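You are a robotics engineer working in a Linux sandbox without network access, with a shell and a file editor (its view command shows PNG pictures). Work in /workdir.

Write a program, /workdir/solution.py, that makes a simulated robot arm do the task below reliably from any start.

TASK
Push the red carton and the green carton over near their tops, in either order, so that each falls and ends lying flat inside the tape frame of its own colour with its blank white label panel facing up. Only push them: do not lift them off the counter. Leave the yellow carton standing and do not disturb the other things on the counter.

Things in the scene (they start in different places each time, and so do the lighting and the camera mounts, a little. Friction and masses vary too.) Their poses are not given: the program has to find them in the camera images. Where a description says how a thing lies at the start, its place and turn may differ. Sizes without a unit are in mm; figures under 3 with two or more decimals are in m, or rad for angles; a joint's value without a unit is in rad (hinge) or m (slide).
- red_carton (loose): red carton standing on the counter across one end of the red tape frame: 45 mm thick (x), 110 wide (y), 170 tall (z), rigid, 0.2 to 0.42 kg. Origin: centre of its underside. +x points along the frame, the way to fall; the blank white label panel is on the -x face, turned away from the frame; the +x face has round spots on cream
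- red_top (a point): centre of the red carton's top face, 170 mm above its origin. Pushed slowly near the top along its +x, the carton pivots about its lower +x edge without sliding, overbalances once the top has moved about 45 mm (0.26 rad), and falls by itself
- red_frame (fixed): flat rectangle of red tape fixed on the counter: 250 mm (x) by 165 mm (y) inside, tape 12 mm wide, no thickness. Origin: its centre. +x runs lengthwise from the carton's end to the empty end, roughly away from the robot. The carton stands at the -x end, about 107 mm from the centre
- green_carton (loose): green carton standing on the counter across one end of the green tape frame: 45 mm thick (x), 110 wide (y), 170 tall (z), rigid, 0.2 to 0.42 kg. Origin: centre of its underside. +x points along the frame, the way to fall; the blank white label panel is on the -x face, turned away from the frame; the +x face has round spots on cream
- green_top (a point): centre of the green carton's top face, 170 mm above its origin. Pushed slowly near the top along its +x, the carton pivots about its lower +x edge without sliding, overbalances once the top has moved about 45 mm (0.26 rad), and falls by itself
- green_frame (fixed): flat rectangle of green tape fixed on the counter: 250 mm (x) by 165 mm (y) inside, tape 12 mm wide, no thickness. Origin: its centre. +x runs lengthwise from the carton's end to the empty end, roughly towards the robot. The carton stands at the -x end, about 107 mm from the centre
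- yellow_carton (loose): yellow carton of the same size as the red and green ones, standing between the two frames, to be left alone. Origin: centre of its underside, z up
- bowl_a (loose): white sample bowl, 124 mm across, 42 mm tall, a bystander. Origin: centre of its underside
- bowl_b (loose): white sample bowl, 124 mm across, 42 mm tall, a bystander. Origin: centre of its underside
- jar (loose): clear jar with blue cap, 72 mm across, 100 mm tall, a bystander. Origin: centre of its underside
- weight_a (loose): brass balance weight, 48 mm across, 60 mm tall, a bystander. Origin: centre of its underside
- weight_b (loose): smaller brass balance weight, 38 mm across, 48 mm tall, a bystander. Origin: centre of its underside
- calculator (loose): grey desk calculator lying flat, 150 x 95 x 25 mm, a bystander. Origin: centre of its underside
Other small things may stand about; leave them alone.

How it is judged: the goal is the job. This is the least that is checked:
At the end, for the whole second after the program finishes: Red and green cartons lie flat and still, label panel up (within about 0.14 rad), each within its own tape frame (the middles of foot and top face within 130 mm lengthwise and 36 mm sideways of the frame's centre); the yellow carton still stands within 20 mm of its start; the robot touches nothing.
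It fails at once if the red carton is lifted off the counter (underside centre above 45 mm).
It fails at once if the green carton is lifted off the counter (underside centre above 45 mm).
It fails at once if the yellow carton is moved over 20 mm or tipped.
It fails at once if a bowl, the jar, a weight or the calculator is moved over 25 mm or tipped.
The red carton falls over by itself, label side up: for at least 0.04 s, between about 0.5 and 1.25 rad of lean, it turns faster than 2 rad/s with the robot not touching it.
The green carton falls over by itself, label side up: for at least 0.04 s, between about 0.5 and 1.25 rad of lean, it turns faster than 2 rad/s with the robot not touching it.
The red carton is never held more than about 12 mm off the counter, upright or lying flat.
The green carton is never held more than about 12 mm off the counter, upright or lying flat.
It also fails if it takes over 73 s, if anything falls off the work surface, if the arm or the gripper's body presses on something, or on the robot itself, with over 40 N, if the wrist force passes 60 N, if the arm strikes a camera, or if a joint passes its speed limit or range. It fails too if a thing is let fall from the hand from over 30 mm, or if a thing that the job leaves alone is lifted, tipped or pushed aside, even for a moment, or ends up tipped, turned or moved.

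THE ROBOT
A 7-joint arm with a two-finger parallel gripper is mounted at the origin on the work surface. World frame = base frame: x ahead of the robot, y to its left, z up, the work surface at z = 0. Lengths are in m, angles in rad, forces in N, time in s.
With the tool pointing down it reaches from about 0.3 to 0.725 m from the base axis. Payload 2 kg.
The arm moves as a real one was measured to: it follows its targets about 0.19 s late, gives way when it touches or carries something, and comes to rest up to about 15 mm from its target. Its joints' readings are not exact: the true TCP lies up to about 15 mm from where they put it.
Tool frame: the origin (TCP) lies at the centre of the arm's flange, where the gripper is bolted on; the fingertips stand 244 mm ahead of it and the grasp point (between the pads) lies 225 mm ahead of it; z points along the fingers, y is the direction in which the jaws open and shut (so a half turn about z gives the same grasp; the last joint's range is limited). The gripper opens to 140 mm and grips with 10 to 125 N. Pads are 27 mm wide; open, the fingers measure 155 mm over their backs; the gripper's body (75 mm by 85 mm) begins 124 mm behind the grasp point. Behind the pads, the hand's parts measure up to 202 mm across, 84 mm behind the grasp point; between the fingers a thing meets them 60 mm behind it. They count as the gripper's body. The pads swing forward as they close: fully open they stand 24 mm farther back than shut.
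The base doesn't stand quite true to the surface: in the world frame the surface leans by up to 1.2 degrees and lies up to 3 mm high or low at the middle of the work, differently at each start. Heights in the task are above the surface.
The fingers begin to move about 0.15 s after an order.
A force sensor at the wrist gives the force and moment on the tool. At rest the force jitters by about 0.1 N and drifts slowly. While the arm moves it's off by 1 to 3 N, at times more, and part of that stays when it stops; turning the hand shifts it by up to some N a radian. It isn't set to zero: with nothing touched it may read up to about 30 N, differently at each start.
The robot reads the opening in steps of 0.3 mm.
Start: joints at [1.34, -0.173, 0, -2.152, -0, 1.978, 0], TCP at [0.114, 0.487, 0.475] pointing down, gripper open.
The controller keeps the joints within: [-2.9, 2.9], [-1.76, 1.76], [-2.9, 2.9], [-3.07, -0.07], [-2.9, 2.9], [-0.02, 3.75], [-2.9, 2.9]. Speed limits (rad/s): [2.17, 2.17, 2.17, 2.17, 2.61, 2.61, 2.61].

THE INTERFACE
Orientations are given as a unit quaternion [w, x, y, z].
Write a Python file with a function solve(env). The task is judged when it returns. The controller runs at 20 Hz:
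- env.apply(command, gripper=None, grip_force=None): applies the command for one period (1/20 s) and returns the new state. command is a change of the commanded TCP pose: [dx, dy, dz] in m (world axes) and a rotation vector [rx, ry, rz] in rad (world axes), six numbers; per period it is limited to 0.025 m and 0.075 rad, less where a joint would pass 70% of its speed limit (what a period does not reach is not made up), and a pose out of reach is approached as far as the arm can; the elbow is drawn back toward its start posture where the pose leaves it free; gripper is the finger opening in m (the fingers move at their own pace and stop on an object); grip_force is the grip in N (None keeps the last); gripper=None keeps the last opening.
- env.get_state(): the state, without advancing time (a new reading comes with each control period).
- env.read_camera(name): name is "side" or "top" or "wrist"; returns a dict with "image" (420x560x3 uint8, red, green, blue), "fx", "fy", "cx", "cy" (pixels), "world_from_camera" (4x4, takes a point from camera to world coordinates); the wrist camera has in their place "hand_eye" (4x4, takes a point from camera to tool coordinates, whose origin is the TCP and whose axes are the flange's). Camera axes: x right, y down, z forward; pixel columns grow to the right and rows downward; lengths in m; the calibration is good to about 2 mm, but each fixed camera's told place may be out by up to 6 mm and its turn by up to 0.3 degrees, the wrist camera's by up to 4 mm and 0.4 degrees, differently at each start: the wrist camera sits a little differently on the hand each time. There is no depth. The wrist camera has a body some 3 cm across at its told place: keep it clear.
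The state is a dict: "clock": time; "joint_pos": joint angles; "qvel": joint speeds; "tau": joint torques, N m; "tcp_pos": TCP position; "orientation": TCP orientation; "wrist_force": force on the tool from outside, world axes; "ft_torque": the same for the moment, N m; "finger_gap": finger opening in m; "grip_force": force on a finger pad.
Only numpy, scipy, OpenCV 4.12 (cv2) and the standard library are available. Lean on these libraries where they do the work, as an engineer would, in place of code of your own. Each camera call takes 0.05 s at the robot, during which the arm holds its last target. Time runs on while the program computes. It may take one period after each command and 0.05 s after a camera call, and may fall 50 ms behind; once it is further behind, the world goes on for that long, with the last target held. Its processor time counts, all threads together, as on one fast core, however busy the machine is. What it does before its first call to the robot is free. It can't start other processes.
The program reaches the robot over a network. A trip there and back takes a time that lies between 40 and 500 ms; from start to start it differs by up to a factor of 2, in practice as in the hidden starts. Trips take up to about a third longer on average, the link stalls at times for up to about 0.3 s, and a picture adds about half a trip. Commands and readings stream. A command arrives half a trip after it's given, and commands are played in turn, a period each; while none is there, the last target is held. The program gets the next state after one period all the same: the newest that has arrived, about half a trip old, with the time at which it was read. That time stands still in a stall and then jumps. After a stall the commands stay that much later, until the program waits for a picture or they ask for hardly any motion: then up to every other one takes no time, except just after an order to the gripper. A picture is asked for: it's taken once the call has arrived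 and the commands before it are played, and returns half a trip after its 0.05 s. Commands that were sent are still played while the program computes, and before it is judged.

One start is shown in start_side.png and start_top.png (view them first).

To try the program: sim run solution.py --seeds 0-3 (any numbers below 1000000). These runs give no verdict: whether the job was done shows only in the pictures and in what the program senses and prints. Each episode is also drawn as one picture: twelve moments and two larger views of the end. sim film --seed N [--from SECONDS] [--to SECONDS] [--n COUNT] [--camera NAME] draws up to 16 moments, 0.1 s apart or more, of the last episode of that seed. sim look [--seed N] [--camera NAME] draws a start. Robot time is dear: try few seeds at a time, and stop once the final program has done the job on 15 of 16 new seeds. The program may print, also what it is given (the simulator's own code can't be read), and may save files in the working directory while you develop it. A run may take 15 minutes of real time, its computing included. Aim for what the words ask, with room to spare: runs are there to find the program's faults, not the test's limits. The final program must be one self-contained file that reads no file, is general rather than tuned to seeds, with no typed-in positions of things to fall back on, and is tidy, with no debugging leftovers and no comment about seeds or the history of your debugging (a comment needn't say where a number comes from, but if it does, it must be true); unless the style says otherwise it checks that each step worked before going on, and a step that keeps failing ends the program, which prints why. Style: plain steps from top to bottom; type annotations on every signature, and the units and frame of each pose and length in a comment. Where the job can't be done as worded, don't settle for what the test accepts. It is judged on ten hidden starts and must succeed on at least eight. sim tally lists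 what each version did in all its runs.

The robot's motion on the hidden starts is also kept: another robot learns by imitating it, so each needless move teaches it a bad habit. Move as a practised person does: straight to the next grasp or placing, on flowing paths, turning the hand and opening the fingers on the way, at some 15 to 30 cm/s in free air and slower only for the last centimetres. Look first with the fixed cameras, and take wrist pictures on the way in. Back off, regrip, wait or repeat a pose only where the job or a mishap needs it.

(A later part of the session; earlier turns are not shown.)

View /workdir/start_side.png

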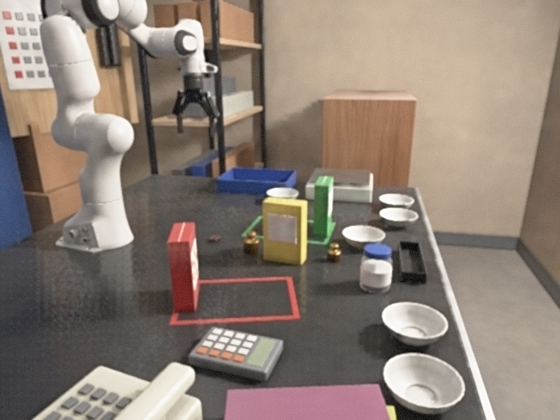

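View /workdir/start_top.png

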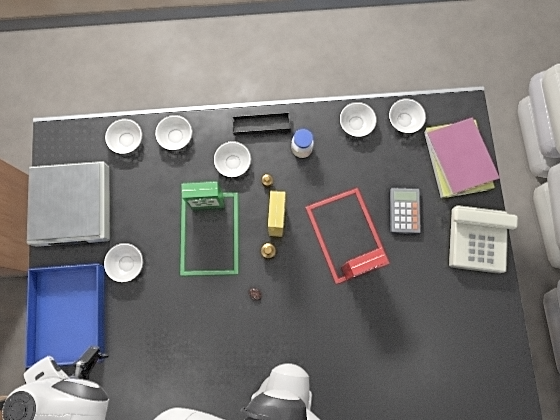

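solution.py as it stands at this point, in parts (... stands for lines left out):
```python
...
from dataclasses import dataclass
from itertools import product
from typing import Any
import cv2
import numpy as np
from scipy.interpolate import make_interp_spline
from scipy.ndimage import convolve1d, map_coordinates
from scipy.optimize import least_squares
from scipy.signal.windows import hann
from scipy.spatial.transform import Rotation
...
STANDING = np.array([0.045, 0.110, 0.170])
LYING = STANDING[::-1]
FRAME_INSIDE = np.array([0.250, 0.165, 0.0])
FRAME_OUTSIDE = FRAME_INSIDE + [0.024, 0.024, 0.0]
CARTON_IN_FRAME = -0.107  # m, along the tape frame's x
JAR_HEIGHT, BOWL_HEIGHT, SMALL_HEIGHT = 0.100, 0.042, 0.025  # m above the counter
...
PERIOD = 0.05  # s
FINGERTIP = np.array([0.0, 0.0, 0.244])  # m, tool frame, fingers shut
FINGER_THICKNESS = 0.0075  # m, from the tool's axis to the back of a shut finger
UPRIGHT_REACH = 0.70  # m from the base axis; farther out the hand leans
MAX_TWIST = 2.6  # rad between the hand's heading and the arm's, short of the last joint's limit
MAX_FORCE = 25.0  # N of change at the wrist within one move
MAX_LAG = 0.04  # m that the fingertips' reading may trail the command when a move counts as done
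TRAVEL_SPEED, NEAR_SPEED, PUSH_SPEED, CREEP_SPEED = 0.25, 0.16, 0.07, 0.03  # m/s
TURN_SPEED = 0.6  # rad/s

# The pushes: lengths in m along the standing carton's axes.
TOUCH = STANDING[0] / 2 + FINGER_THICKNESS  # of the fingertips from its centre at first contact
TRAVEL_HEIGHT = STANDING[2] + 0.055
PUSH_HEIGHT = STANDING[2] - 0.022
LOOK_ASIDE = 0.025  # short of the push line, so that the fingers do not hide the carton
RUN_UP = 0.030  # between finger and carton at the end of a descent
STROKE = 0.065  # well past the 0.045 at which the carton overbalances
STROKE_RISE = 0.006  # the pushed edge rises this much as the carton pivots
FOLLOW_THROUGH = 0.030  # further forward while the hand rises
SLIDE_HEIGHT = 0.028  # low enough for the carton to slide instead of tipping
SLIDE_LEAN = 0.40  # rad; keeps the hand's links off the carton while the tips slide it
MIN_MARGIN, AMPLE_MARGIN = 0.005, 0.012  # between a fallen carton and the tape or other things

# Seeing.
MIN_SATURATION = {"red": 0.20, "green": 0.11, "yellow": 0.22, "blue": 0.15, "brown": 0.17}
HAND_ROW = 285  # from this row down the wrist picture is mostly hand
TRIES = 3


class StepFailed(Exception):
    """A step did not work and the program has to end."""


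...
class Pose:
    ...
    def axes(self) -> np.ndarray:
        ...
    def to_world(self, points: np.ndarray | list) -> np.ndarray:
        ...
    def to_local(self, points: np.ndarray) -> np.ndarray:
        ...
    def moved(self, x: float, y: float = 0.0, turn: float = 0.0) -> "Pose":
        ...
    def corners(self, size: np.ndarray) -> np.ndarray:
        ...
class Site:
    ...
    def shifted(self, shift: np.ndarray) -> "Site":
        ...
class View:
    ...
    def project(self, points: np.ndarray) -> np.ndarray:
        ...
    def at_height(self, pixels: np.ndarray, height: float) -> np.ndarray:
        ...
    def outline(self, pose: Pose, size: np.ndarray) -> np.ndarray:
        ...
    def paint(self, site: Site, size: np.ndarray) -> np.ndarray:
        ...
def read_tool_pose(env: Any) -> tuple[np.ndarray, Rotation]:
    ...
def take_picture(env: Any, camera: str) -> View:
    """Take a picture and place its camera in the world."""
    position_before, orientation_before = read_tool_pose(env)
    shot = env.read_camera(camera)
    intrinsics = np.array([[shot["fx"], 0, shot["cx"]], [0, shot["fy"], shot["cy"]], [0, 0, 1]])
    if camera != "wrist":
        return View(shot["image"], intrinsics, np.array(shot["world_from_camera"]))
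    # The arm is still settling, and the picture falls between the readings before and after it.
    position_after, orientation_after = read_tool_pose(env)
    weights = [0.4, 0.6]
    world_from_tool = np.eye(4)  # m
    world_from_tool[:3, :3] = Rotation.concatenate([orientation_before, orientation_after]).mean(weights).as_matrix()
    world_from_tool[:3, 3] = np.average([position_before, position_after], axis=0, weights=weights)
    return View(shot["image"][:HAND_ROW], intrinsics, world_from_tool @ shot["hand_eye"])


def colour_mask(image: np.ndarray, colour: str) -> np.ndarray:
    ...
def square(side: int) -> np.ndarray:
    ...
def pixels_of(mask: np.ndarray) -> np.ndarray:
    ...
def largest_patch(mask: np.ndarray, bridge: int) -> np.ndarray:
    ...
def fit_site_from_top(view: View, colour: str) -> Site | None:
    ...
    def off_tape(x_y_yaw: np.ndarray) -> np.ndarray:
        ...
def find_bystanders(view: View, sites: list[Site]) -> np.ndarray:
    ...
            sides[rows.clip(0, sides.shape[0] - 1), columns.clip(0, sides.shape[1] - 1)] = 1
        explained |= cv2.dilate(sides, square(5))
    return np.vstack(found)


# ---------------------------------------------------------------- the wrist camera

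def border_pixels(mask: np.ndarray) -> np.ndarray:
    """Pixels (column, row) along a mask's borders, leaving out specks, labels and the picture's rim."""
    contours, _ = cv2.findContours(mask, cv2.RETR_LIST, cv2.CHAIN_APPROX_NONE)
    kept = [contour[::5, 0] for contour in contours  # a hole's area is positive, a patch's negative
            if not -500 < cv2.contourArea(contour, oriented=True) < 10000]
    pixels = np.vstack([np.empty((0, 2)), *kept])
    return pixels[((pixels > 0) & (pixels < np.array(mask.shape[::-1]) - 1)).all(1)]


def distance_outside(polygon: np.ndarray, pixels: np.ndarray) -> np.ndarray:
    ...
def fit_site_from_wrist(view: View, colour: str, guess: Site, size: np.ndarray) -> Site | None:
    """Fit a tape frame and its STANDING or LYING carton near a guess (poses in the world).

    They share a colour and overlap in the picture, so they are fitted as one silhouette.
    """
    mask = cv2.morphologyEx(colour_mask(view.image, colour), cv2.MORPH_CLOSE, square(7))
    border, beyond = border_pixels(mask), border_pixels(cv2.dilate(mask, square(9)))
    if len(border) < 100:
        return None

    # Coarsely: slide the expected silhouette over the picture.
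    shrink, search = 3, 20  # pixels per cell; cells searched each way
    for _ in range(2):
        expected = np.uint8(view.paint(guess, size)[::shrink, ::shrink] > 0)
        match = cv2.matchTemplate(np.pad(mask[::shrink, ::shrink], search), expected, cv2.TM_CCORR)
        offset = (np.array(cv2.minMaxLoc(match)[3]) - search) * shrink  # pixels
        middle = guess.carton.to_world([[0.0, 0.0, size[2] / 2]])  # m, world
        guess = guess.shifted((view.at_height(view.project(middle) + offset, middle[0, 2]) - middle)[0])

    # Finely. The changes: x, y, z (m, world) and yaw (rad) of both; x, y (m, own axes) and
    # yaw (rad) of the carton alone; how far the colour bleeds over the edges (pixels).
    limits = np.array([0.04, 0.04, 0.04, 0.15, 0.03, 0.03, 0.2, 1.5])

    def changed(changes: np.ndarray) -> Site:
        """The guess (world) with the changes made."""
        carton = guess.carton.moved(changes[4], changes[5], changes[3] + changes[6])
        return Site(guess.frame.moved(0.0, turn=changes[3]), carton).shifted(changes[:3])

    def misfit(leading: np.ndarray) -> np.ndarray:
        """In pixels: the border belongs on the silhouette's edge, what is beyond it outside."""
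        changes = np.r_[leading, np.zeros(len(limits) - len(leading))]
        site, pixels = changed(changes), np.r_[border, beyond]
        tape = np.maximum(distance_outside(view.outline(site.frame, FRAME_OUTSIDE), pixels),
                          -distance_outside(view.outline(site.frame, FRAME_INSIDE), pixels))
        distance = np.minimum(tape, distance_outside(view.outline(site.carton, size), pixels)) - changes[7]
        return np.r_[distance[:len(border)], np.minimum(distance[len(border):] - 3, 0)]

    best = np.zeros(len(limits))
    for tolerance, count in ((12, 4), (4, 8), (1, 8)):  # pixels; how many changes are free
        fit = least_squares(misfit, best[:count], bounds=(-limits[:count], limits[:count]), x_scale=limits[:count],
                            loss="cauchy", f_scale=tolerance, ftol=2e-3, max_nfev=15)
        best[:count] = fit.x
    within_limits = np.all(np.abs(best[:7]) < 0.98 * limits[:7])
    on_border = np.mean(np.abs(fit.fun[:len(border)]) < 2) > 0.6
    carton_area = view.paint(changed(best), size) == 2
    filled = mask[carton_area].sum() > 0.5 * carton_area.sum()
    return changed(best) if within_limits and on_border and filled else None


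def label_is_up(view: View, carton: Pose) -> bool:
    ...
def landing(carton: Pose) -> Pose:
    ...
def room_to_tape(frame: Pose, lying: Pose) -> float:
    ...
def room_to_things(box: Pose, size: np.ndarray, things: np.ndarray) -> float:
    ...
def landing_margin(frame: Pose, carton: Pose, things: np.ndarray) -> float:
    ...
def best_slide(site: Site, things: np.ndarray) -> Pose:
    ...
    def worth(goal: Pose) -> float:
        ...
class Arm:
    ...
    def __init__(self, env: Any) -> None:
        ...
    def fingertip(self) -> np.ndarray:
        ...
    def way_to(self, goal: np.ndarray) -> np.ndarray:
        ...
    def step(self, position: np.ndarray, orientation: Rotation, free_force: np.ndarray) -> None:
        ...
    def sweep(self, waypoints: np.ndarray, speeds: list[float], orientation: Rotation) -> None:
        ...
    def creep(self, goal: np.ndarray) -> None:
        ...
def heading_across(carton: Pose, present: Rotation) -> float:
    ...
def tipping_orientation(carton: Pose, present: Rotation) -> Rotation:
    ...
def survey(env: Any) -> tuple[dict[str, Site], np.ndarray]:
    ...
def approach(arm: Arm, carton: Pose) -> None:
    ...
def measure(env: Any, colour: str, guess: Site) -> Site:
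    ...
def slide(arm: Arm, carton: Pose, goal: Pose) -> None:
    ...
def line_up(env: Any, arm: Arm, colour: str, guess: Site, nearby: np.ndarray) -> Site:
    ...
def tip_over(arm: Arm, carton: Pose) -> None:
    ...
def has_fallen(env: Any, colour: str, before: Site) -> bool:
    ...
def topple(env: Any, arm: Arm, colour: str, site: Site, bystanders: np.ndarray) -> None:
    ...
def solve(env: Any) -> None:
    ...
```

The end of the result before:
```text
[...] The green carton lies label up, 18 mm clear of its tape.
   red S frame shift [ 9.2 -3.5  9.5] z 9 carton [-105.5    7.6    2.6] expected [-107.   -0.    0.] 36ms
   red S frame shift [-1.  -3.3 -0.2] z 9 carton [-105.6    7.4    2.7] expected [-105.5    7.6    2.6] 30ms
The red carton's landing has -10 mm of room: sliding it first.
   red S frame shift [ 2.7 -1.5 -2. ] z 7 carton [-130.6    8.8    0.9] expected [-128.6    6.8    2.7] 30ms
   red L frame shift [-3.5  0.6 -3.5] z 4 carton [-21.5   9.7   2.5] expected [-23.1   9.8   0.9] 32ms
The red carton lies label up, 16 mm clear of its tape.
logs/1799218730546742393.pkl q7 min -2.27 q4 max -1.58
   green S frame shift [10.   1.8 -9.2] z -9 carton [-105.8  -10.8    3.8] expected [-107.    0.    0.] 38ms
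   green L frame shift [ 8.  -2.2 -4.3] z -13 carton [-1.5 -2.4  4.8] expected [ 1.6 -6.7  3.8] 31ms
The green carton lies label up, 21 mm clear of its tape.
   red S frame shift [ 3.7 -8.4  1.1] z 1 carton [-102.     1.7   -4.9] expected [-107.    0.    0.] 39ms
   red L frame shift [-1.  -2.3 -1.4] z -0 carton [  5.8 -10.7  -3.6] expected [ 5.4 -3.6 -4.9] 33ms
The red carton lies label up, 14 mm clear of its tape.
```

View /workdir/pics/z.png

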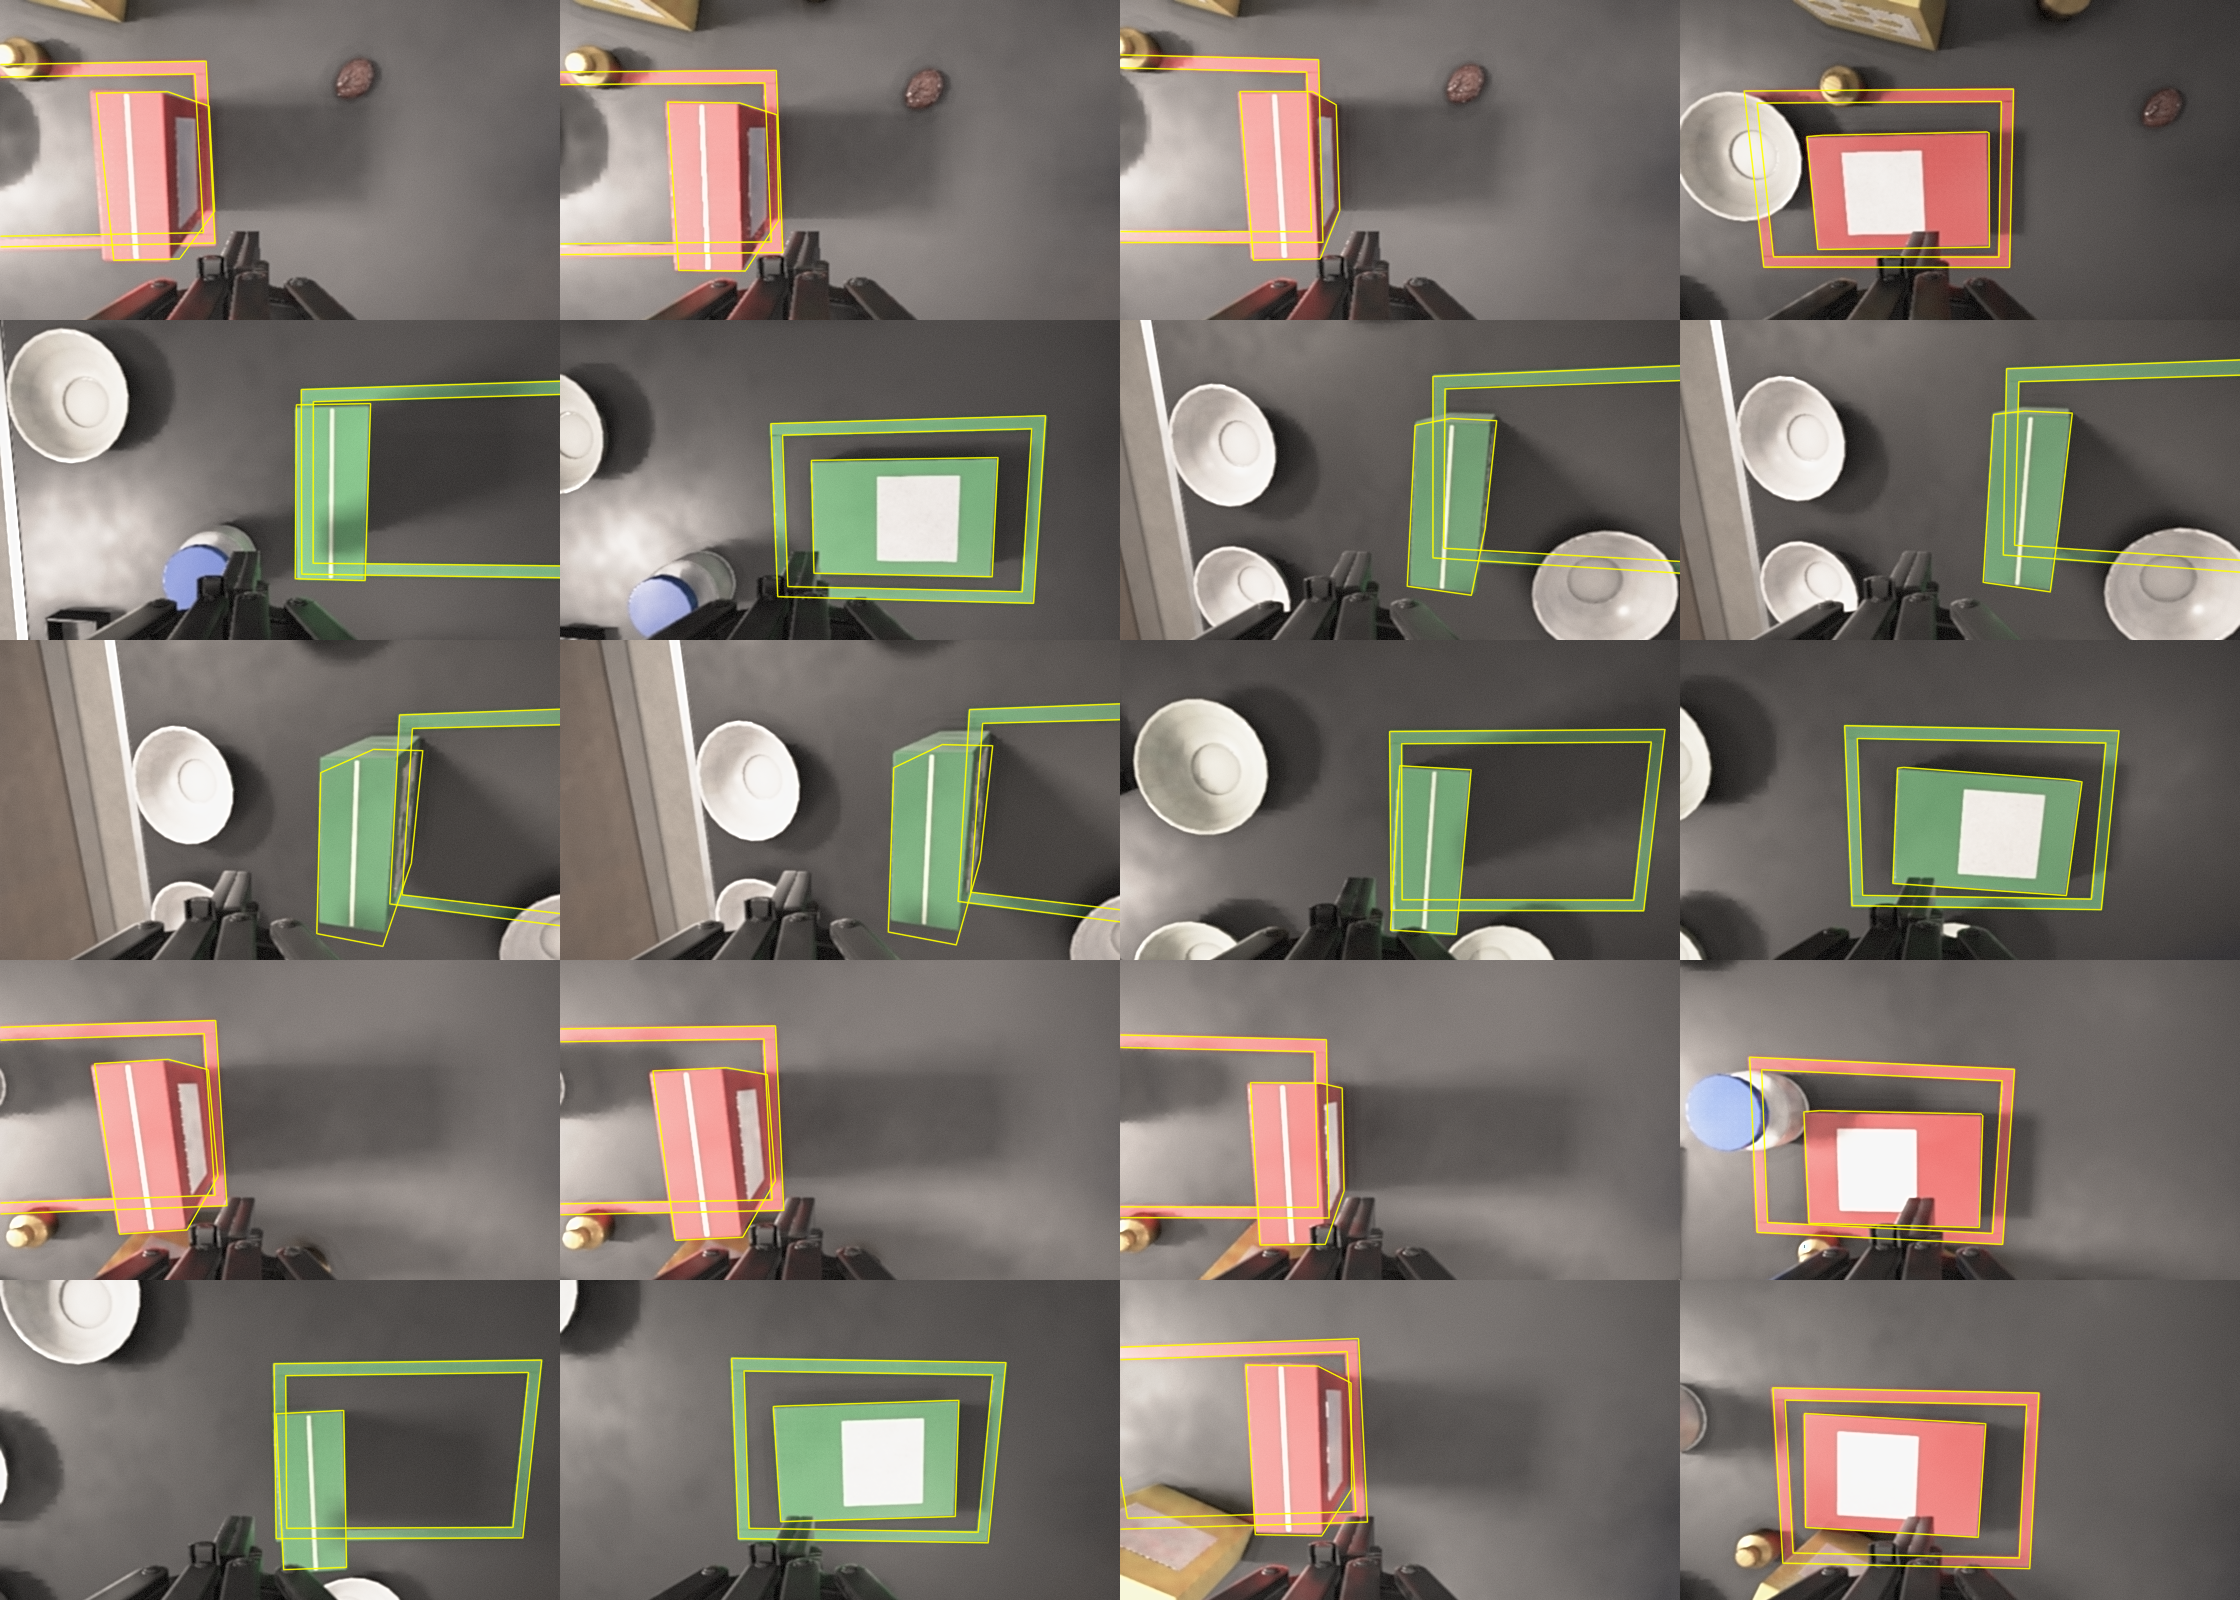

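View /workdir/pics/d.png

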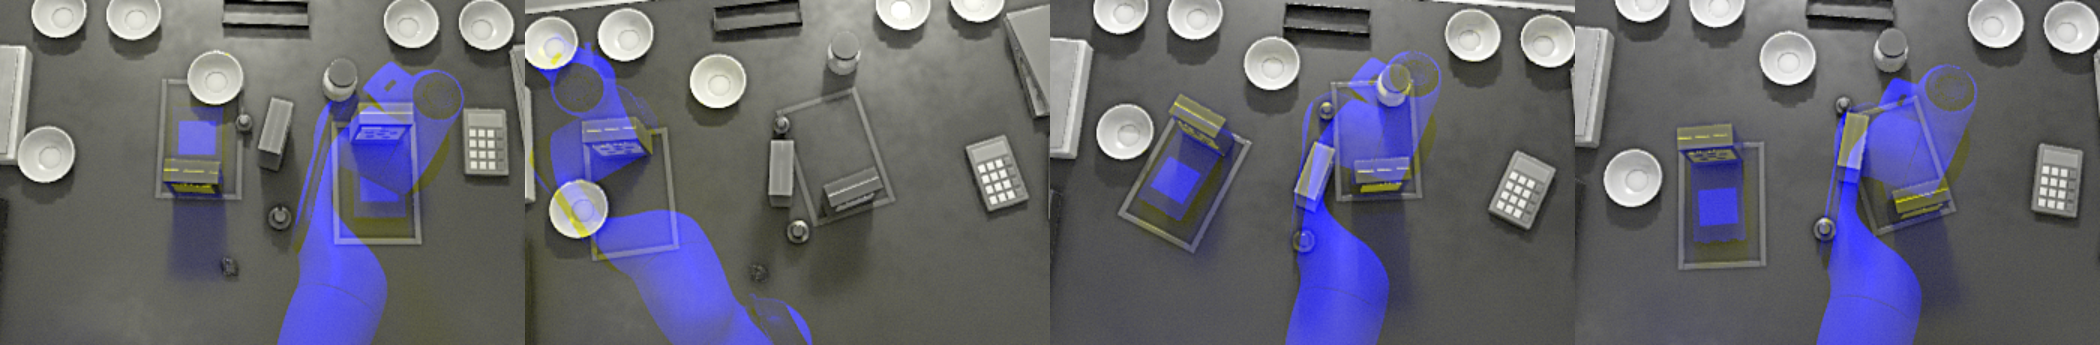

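```bash
cd /workdir; python3 - <<'E'
s=open('solution.py').read()
def R(a,b):
    global s
    assert s.count(a)==1,a
    s=s.replace(a,b)
R('''HAND_ROW = 285  # from this row down the wrist picture is mostly hand
''','''# Pixels (column, row) round the hand's glossy links in the wrist picture; they mirror the cartons' colours.
HAND_LINKS = np.array([[135, 278], [305, 278], [475, 420], [0, 420], [0, 355]])
''')
R('shot["image"][:HAND_ROW]','shot["image"]')
R('''def border_pixels(mask: np.ndarray) -> np.ndarray:
    """Pixels (column, row) along a mask's borders, leaving out specks, labels and the picture's rim."""
''','''def border_pixels(mask: np.ndarray, hidden: np.ndarray) -> np.ndarray:
    """Pixels (column, row) along a mask's borders, without specks and labels, and not where it is cut off."""
''')
R('''    pixels = np.vstack([np.empty((0, 2)), *kept])
    return pixels[((pixels > 0) & (pixels < np.array(mask.shape[::-1]) - 1)).all(1)]
''','''    pixels = np.vstack([np.empty((0, 2), int), *kept])
    cut_off = cv2.dilate(hidden, square(3), borderValue=1)
    return pixels[cut_off[pixels[:, 1], pixels[:, 0]] == 0]
''')
R('''    mask = cv2.morphologyEx(colour_mask(view.image, colour), cv2.MORPH_CLOSE, square(7))
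    border, beyond = border_pixels(mask), border_pixels(cv2.dilate(mask, square(9)))
''','''    hidden = cv2.fillConvexPoly(np.zeros(view.image.shape[:2], np.uint8), HAND_LINKS, 1)
    mask = cv2.morphologyEx(np.uint8(colour_mask(view.image, colour) > hidden), cv2.MORPH_CLOSE, square(7))
    border, beyond = border_pixels(mask, hidden), border_pixels(cv2.dilate(mask, square(9)), hidden)
''')
R("carton_area = view.paint(changed(best), size) == 2","carton_area = (view.paint(changed(best), size) == 2) > hidden")
R("0.005, 0.012  #","0.007, 0.012  #")
R("LOOK_ASIDE = 0.025","LOOK_ASIDE = 0.030")
open('solution.py','w').write(s)
E
cat > ev.py <<'E'
import pickle,glob,numpy as np,solution as S,sys,time
np.set_printoptions(precision=1,suppress=True,linewidth=200); rng=np.random.default_rng(0)
for th in ((.2,.11),(.17,.08),(.14,.065)):
  S.MIN_SATURATION.update(red=th[0],green=th[1]); print(th)
  for f in sorted(glob.glob('logs/*.pkl')):
    log,ex=pickle.load(open(f,'rb')); idx=[i for i,e in enumerate(log) if e[0]=='c']
    def V(i):
        st=[log[i-1][-1],log[i][3]]
        class E:
            def get_state(s): return st.pop(0)
            def read_camera(s,n): return log[i][2]
        return S.take_picture(E(),log[i][1])
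    sites={c:S.fit_site_from_top(V(idx[0]),c) for c in('red','green')}; out=[]
    for i in idx[1:]:
        v=V(i); c=min(sites,key=lambda c:np.linalg.norm(sites[c].frame.origin-v.world_from_camera[:3,3])); g=sites[c]
        for size in(S.LYING,S.STANDING):
            p=S.fit_site_from_wrist(v,c,g if size[2]>.1 else S.Site(g.frame,S.landing(g.carton)),size)
            if p and (size[2]>.1 or S.label_is_up(v,p.carton)):
                l=S.landing(p.carton) if size[2]>.1 else p.carton
                out.append(c[0]+'LS'[int(size[2]>.1)]+'(%.0f %.0f %.1f)'%(*p.frame.to_local(l.origin)[:2]*1e3,(l.yaw-p.frame.yaw)*100))
                if size[2]>.1: sites[c]=p
                break
        else: out.append('none')
    print('  ',*out)
E
OMP_NUM_THREADS=1 python3 ev.py
```

```text
(0.2, 0.11)
   gS(5 4 2.3) gL(5 4 3.5) rS(-4 -7 -1.5) rL(1 -7 -2.5)
   gS(6 5 3.0) gS(6 3 2.9) gS(-9 -19 -0.9) gL(-31 -16 -1.5) rS(4 -2 -7.1) rL(-0 -4 -3.8)
   rS(-8 5 0.4) rS(-5 1 -1.9) rS(-9 10 -0.4) none none none
   rS(-8 5 0.4) rS(-5 1 -1.9) rS(-7 7 2.8) rL(-26 4 1.5) gS(-2 -4 -1.1) gL(-1 -0 -0.2)
   gS(7 -9 -6.4) gS(8 -7 -5.6) none none
   gS(3 -4 -6.1) gL(3 -5 -5.6) rS(2 10 2.6) rS(2 10 2.4) rS(-7 9 -0.0) rL(-22 10 2.6)
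   gS(2 -7 3.7) gL(-2 -2 4.8) rS(5 -4 -4.9) rL(6 -11 -3.7)
(0.17, 0.08)
   gS(5 4 2.3) gL(5 4 3.2) rS(-3 -8 -2.5) rL(1 -7 -2.5)
   gS(6 4 2.7) gS(7 4 3.0) gS(-10 -18 -0.2) gL(-31 -16 -1.6) rS(4 -1 -5.8) rL(0 -4 -3.4)
   rS(-5 3 -0.6) rS(-4 -1 -3.0) rS(-8 10 -0.2) none none none
   rS(-5 3 -0.6) rS(-4 -1 -3.0) rS(-6 6 2.8) rL(-26 4 1.4) gS(-2 -4 -0.6) gL(-1 -0 -0.2)
   gS(8 -6 -5.5) gS(8 -6 -5.3) none gS(19 16 -1.6)
   gS(3 -5 -5.7) gL(3 -5 -5.6) rS(2 11 3.0) rS(2 10 2.3) rS(-9 10 1.7) rL(-22 10 2.7)
   gS(2 -7 3.8) gL(-1 -3 4.9) rS(-1 -15 -4.8) rL(6 -11 -3.7)
(0.14, 0.065)
   gS(5 4 2.7) gL(5 4 3.4) rS(-4 -8 -2.8) rL(1 -7 -2.7)
   gS(6 4 2.9) gS(7 4 3.2) gS(-9 -18 -0.6) gL(-31 -16 -1.7) rS(5 -1 -5.2) rL(1 -5 -2.8)
   rS(-4 0 -2.8) rS(-4 -1 -3.4) rS(-7 10 -0.5) none none none
   rS(-4 0 -2.8) rS(-4 -1 -3.4) rS(-6 6 2.9) rL(-25 4 1.6) gS(-2 -4 -0.6) gL(-1 -0 -0.0)
   gS(8 -6 -5.7) gS(8 -6 -5.1) none gS(16 16 -2.1)
   gS(3 -5 -5.8) gL(3 -5 -5.5) rS(3 12 3.7) rS(3 12 3.8) rS(-6 11 1.9) rL(-22 10 2.8)
   gS(2 -7 3.8) gL(-1 -2 4.9) rS(-1 -15 -5.0) rL(6 -11 -4.0)
```

```bash
cd /workdir; sed -i 's/"red": 0.20, "green": 0.11/"red": 0.17, "green": 0.08/' solution.py
cat > ev2.py <<'E'
import pickle,glob,numpy as np,sys,time,cv2,types
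src=open('solution.py').read()
def mk(rep):
    s=src
    for a,b in rep: assert a in s,a; s=s.replace(a,b)
    m=types.ModuleType('m'); sys.modules['m']=m; exec(s,m.__dict__); return m
S=mk([]); np.set_printoptions(precision=1,suppress=True,linewidth=200)
cases=[];fw=S.fit_site_from_wrist; S.Arm.creep=lambda *a:None; S.MAX_LAG=9; S.MAX_FORCE=999; S.print=lambda *a:None
def rec(v,c,g,size):
    p=fw(v,c,g,size)
    if p: cases.append((v,c,p,size))
    return p
S.fit_site_from_wrist=rec
for f in sorted(glob.glob('logs/*.pkl'))[int(sys.argv[1]):]:
    log,ex=pickle.load(open(f,'rb')); cams=[e for e in log if e[0]=='c']; prev={id(e):p[-1] for p,e in zip(log,log[1:])}
    class E:
        st=log[0][1]; after=0
        def get_state(s):
            if s.after: s.after=0; return s.st
            return prev[id(cams[0])] if cams else s.st
        def apply(s,*a,**k): return s.st
        def read_camera(s,n): e=cams.pop(0); s.st=e[3]; s.after=n=='wrist'; return e[2]
    try: S.solve(E())
    except IndexError: pass
print(len(cases))
sch='((12, 4), (4, 8), (1, 8))'
if __name__=='__main__':
  for name,rep in (('base',[]),('extra',[(sch,'((12, 4), (10, 7), (3, 8), (1, 8))')]),('all7',[(sch,'((12, 7), (4, 8), (1, 8))')]),('smallholes',[('< 10000','< 10000 or 20 < cv2.contourArea(contour, oriented=True) < 500')])):
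    M=mk(rep)
    for amp in (.01,.025):
        rng=np.random.default_rng(0); E=[];t=time.process_time()
        for v,c,p,size in cases:
            for k in range(6):
                g=M.Site(p.frame,p.carton.moved(*rng.uniform(-1,1,3)*[amp,amp*.6,.07])).shifted(rng.uniform(-1,1,3)*[.03,.03,.02])
                q=M.fit_site_from_wrist(v,c,g,size)
                E.append(np.nan if not q else max(np.abs(q.carton.origin-p.carton.origin).max(),np.abs(q.frame.origin-p.frame.origin).max())*1e3)
        E=np.array(E); print(name,amp,'none',np.isnan(E).sum(),'>4',(E>4).sum(),'>8',(E>8).sum(),'max',np.nanmax(E).round(),'of',len(E),'%.0f ms'%((time.process_time()-t)/len(E)*1e3))
E
OMP_NUM_THREADS=1 python3 ev2.py 0;  python3 ob2.py; cp pics/z.png pics/z2.png; OMP_NUM_THREADS=1 python3 rep.py logs/1799218694776419691.pkl logs/1799218730546742393.pkl
```

View /workdir/pics/z.png

```text
33
base 0.01 none 0 >4 5 >8 5 max 22.0 of 198 36 ms
base 0.025 none 1 >4 37 >8 37 max 31.0 of 198 39 ms
extra 0.01 none 0 >4 5 >8 5 max 22.0 of 198 42 ms
extra 0.025 none 1 >4 36 >8 36 max 46.0 of 198 46 ms
all7 0.01 none 0 >4 3 >8 3 max 22.0 of 198 36 ms
all7 0.025 none 0 >4 18 >8 18 max 41.0 of 198 32 ms
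smallholes 0.01 none 2 >4 8 >8 7 max 25.0 of 198 36 ms
smallholes 0.025 none 3 >4 36 >8 36 max 41.0 of 198 38 ms
22 0.05917716026306152 0.06755447387695312
logs/1799218694776419691.pkl q7 min -1.15 q4 max -1.49
   green S frame shift [13.1 -5.2 -1.4] z -1 carton [-99.8  -0.4  -5.5] expected [-107.    0.    0.] 34ms
   green S frame shift [ 5.3 -2.9  0.7] z -1 carton [-99.1  -0.3  -5.3] expected [-99.8  -0.4  -5.5] 33ms
The green carton's landing has -18 mm of room: sliding it first.
   green S frame shift [-3.   2.  -1.2] z -2 carton [-138.2   17.1   -1.7] expected [-133.2   19.     0.7] 36ms
   green S frame shift [ 2.7 -0.4  0.3] z -2 carton [-137.8   16.8   -1.6] expected [-138.2   17.1   -1.7] 37ms
out of pictures
logs/1799218730546742393.pkl q7 min -2.27 q4 max -1.58
   green S frame shift [ 8.6  1.7 -8.8] z -9 carton [-105.6  -10.9    3.8] expected [-107.   -0.    0.] 34ms
   green L frame shift [ 7.8 -2.2 -4.9] z -14 carton [-1.4 -2.5  4.9] expected [ 1.9 -6.9  3.8] 36ms
The green carton lies label up, 21 mm clear of its tape.
   red S frame shift [-0.2 -6.  27.1] z 27 carton [-108.6  -10.2   -4.8] expected [-107.    0.    0.] 39ms
   red L frame shift [  2.8  -4.9 -27.5] z -0 carton [  5.9 -10.6  -3.7] expected [ -1.2 -15.4  -4.8] 51ms
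The red carton lies label up, 14 mm clear of its tape.
```

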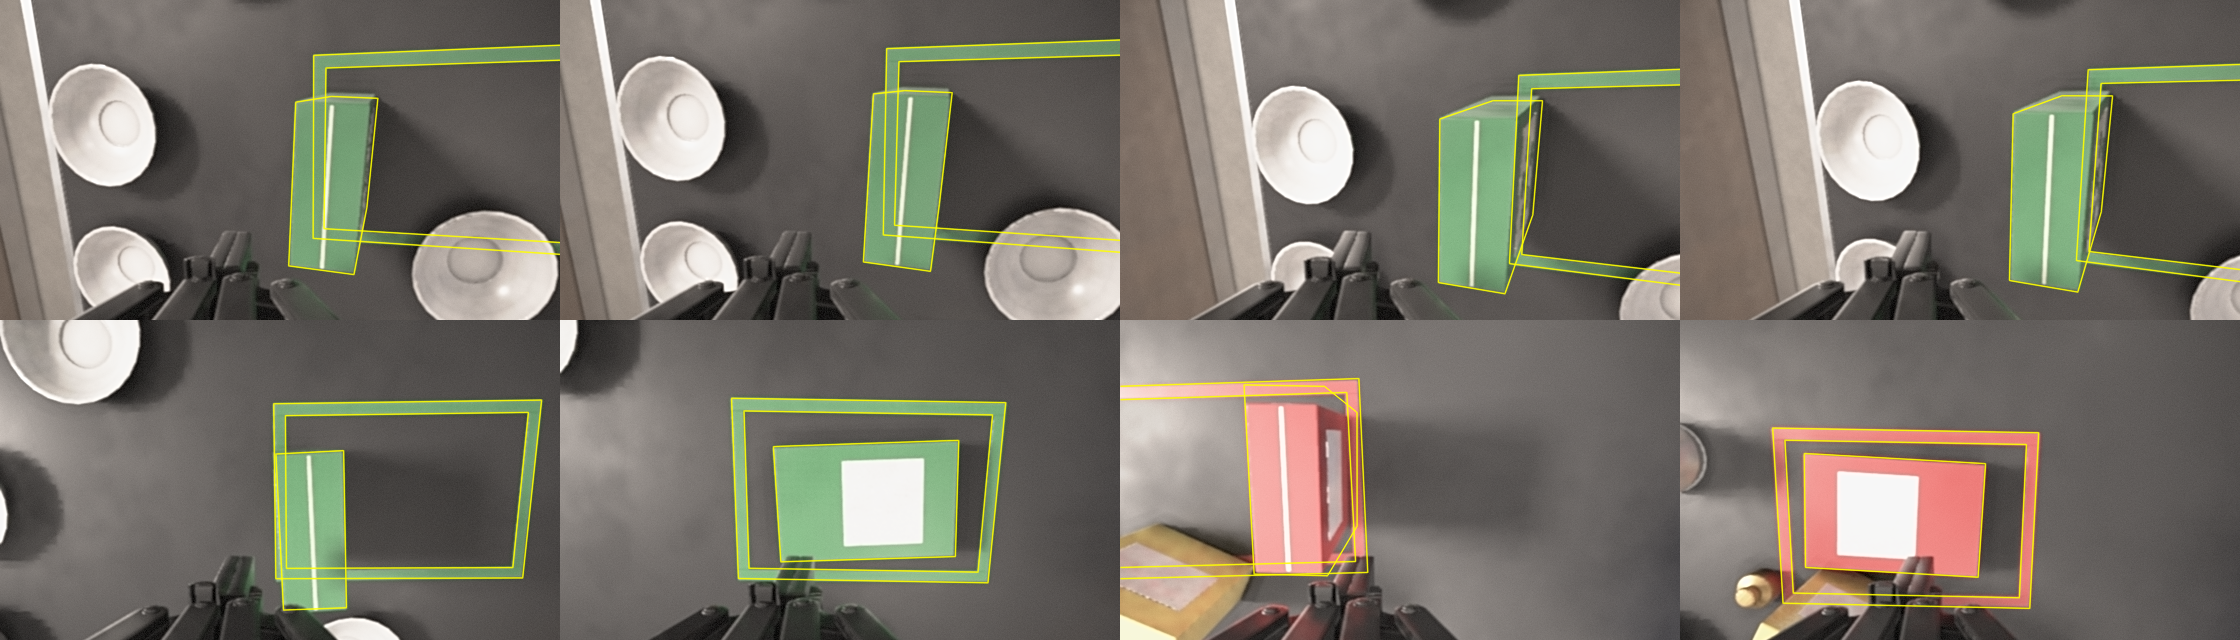

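```bash
cd /workdir; python3 - <<'E'
s=open('solution.py').read()
def R(a,b):
    global s
    assert s.count(a)==1,a
    s=s.replace(a,b)
R('''    mask = cv2.morphologyEx(np.uint8(colour_mask(view.image, colour) > hidden), cv2.MORPH_CLOSE, square(7))
''','''    mask = np.uint8(colour_mask(view.image, colour) > hidden)
    not_dark = cv2.morphologyEx(np.maximum.reduce(cv2.split(view.image)), cv2.MORPH_BLACKHAT, square(11)) < 20
    mask |= cv2.morphologyEx(mask, cv2.MORPH_CLOSE, square(7)) & not_dark  # fills the white seam but no gap
''')
open('solution.py','w').write(s)
s=open('ev2.py').read()
a=s.index("  for name,rep in"); b=s.index("    M=mk(rep)")
s=s[:a]+"""  print(*['%s%s z%.0f'%(c[0],'LS'[int(z[2]>.1)],p.frame.origin[2]*1e3) for v,c,p,z in cases])
  for name,rep in (('base',[]),('all7',[(sch,'((12, 7), (4, 8), (1, 8))')]),('7/20',[(sch,'((20, 7), (4, 8), (1, 8))')]),('2pass',[(sch,'((12, 4), (30, 7), (4, 8), (1, 8))')])):
"""+s[b:]
open('ev2.py','w').write(s)
E
OMP_NUM_THREADS=1 python3 ev2.py 0
```

```text
32
gS z10 gL z7 rS z4 rL z-15 gS z3 gS z2 gS z-4 gL z-5 rS z2 rL z-6 rS z6 rS z8 rS z-9 rS z6 rS z8 rS z6 rL z4 gS z8 gL z4 gS z-1 gS z-1 gS z-2 gS z-2 gS z6 gL z6 rS z9 rS z9 rS z6 rL z4 gS z-9 gL z-14 rS z1
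base 0.01 none 0 >4 6 >8 5 max 27.0 of 192 31 ms
base 0.025 none 0 >4 34 >8 34 max 46.0 of 192 29 ms
all7 0.01 none 0 >4 4 >8 3 max 27.0 of 192 28 ms
all7 0.025 none 0 >4 16 >8 16 max 33.0 of 192 30 ms
7/20 0.01 none 0 >4 6 >8 3 max 28.0 of 192 29 ms
7/20 0.025 none 0 >4 21 >8 20 max 33.0 of 192 38 ms
2pass 0.01 none 5 >4 8 >8 6 max 22.0 of 192 44 ms
2pass 0.025 none 6 >4 30 >8 30 max 33.0 of 192 48 ms
```

```bash
cd /workdir; python3 - <<'E'
s=open('solution.py').read()
def R(a,b):
    global s
    assert s.count(a)==1,a
    s=s.replace(a,b)
R('''    def misfit(leading: np.ndarray) -> np.ndarray:
        """In pixels: the border belongs on the silhouette's edge, what is beyond it outside."""
        changes = np.r_[leading, np.zeros(len(limits) - len(leading))]
''','''    def misfit(changes: np.ndarray) -> np.ndarray:
        """In pixels: the border belongs on the silhouette's edge, what is beyond it outside."""
''')
R('''    for tolerance, count in ((12, 4), (4, 8), (1, 8)):  # pixels; how many changes are free
        fit = least_squares(misfit, best[:count], bounds=(-limits[:count], limits[:count]), x_scale=limits[:count],
                            loss="cauchy", f_scale=tolerance, ftol=2e-3, max_nfev=15)
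        best[:count] = fit.x
''','''    for tolerance in (12, 4, 1):  # pixels
        fit = least_squares(misfit, best, bounds=(-limits, limits), x_scale=limits,
                            loss="cauchy", f_scale=tolerance, ftol=2e-3, max_nfev=15)
        best = fit.x
''')
open('solution.py','w').write(s)
s=open('ev2.py').read()
a=s.index("  for name,rep in"); b=s.index("    M=mk(rep)")
s=s[:a]+"  for name,rep in (('base',[]),):\n"+s[b:].replace("(.01,.025)","(.01,)").replace("range(6)","range(20)").replace("for v,c,p,size in cases","for n,(v,c,p,size) in enumerate(cases)").replace("        E=np.array(E)","                if q and E[-1]>6: print(n,c,size[2],(q.frame.origin-p.frame.origin)*1e3,(q.carton.origin-p.carton.origin)*1e3,'guess',(g.carton.origin-p.carton.origin)*1e3,(g.frame.origin-p.frame.origin)*1e3)\n        E=np.array(E)")
open('ev2.py','w').write(s)
E
OMP_NUM_THREADS=1 python3 ev2.py 0
```

```text
32
gS z10 gL z7 rS z4 rL z-15 gS z3 gS z2 gS z-4 gL z-5 rS z2 rL z-6 rS z6 rS z8 rS z-9 rS z6 rS z8 rS z6 rL z4 gS z8 gL z4 gS z-1 gS z-1 gS z-2 gS z-1 gS z6 gL z6 rS z9 rS z9 rS z6 rL z4 gS z-9 gL z-14 rS z1
2 red 0.17 [0.1 0.2 1.1] [-2.1 -6.5  1.1] guess [ -5.9  29.6 -16.6] [ -0.9  23.9 -16.6]
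19 green 0.17 [13.1  0.2  0.2] [ 0.  -0.1  0.2] guess [ 18.9 -21.   16. ] [ 28.6 -18.9  16. ]
21 green 0.17 [12.8  0.3 -0.2] [ 0.1  0.1 -0.2] guess [  4.4 -33.5  -2.6] [ 12.6 -29.5  -2.6]
22 green 0.17 [12.6  0.3 -0.6] [ 0.3  0.3 -0.6] guess [-16.7 -22.9  -8.8] [ -6.8 -25.9  -8.8]
23 green 0.17 [-11.9   4.8   2. ] [ 1.6 -0.5  2. ] guess [16.  -2.9 18.3] [ 9.   4.7 18.3]
base 0.01 none 0 >4 6 >8 4 max 13.0 of 640 36 ms
```

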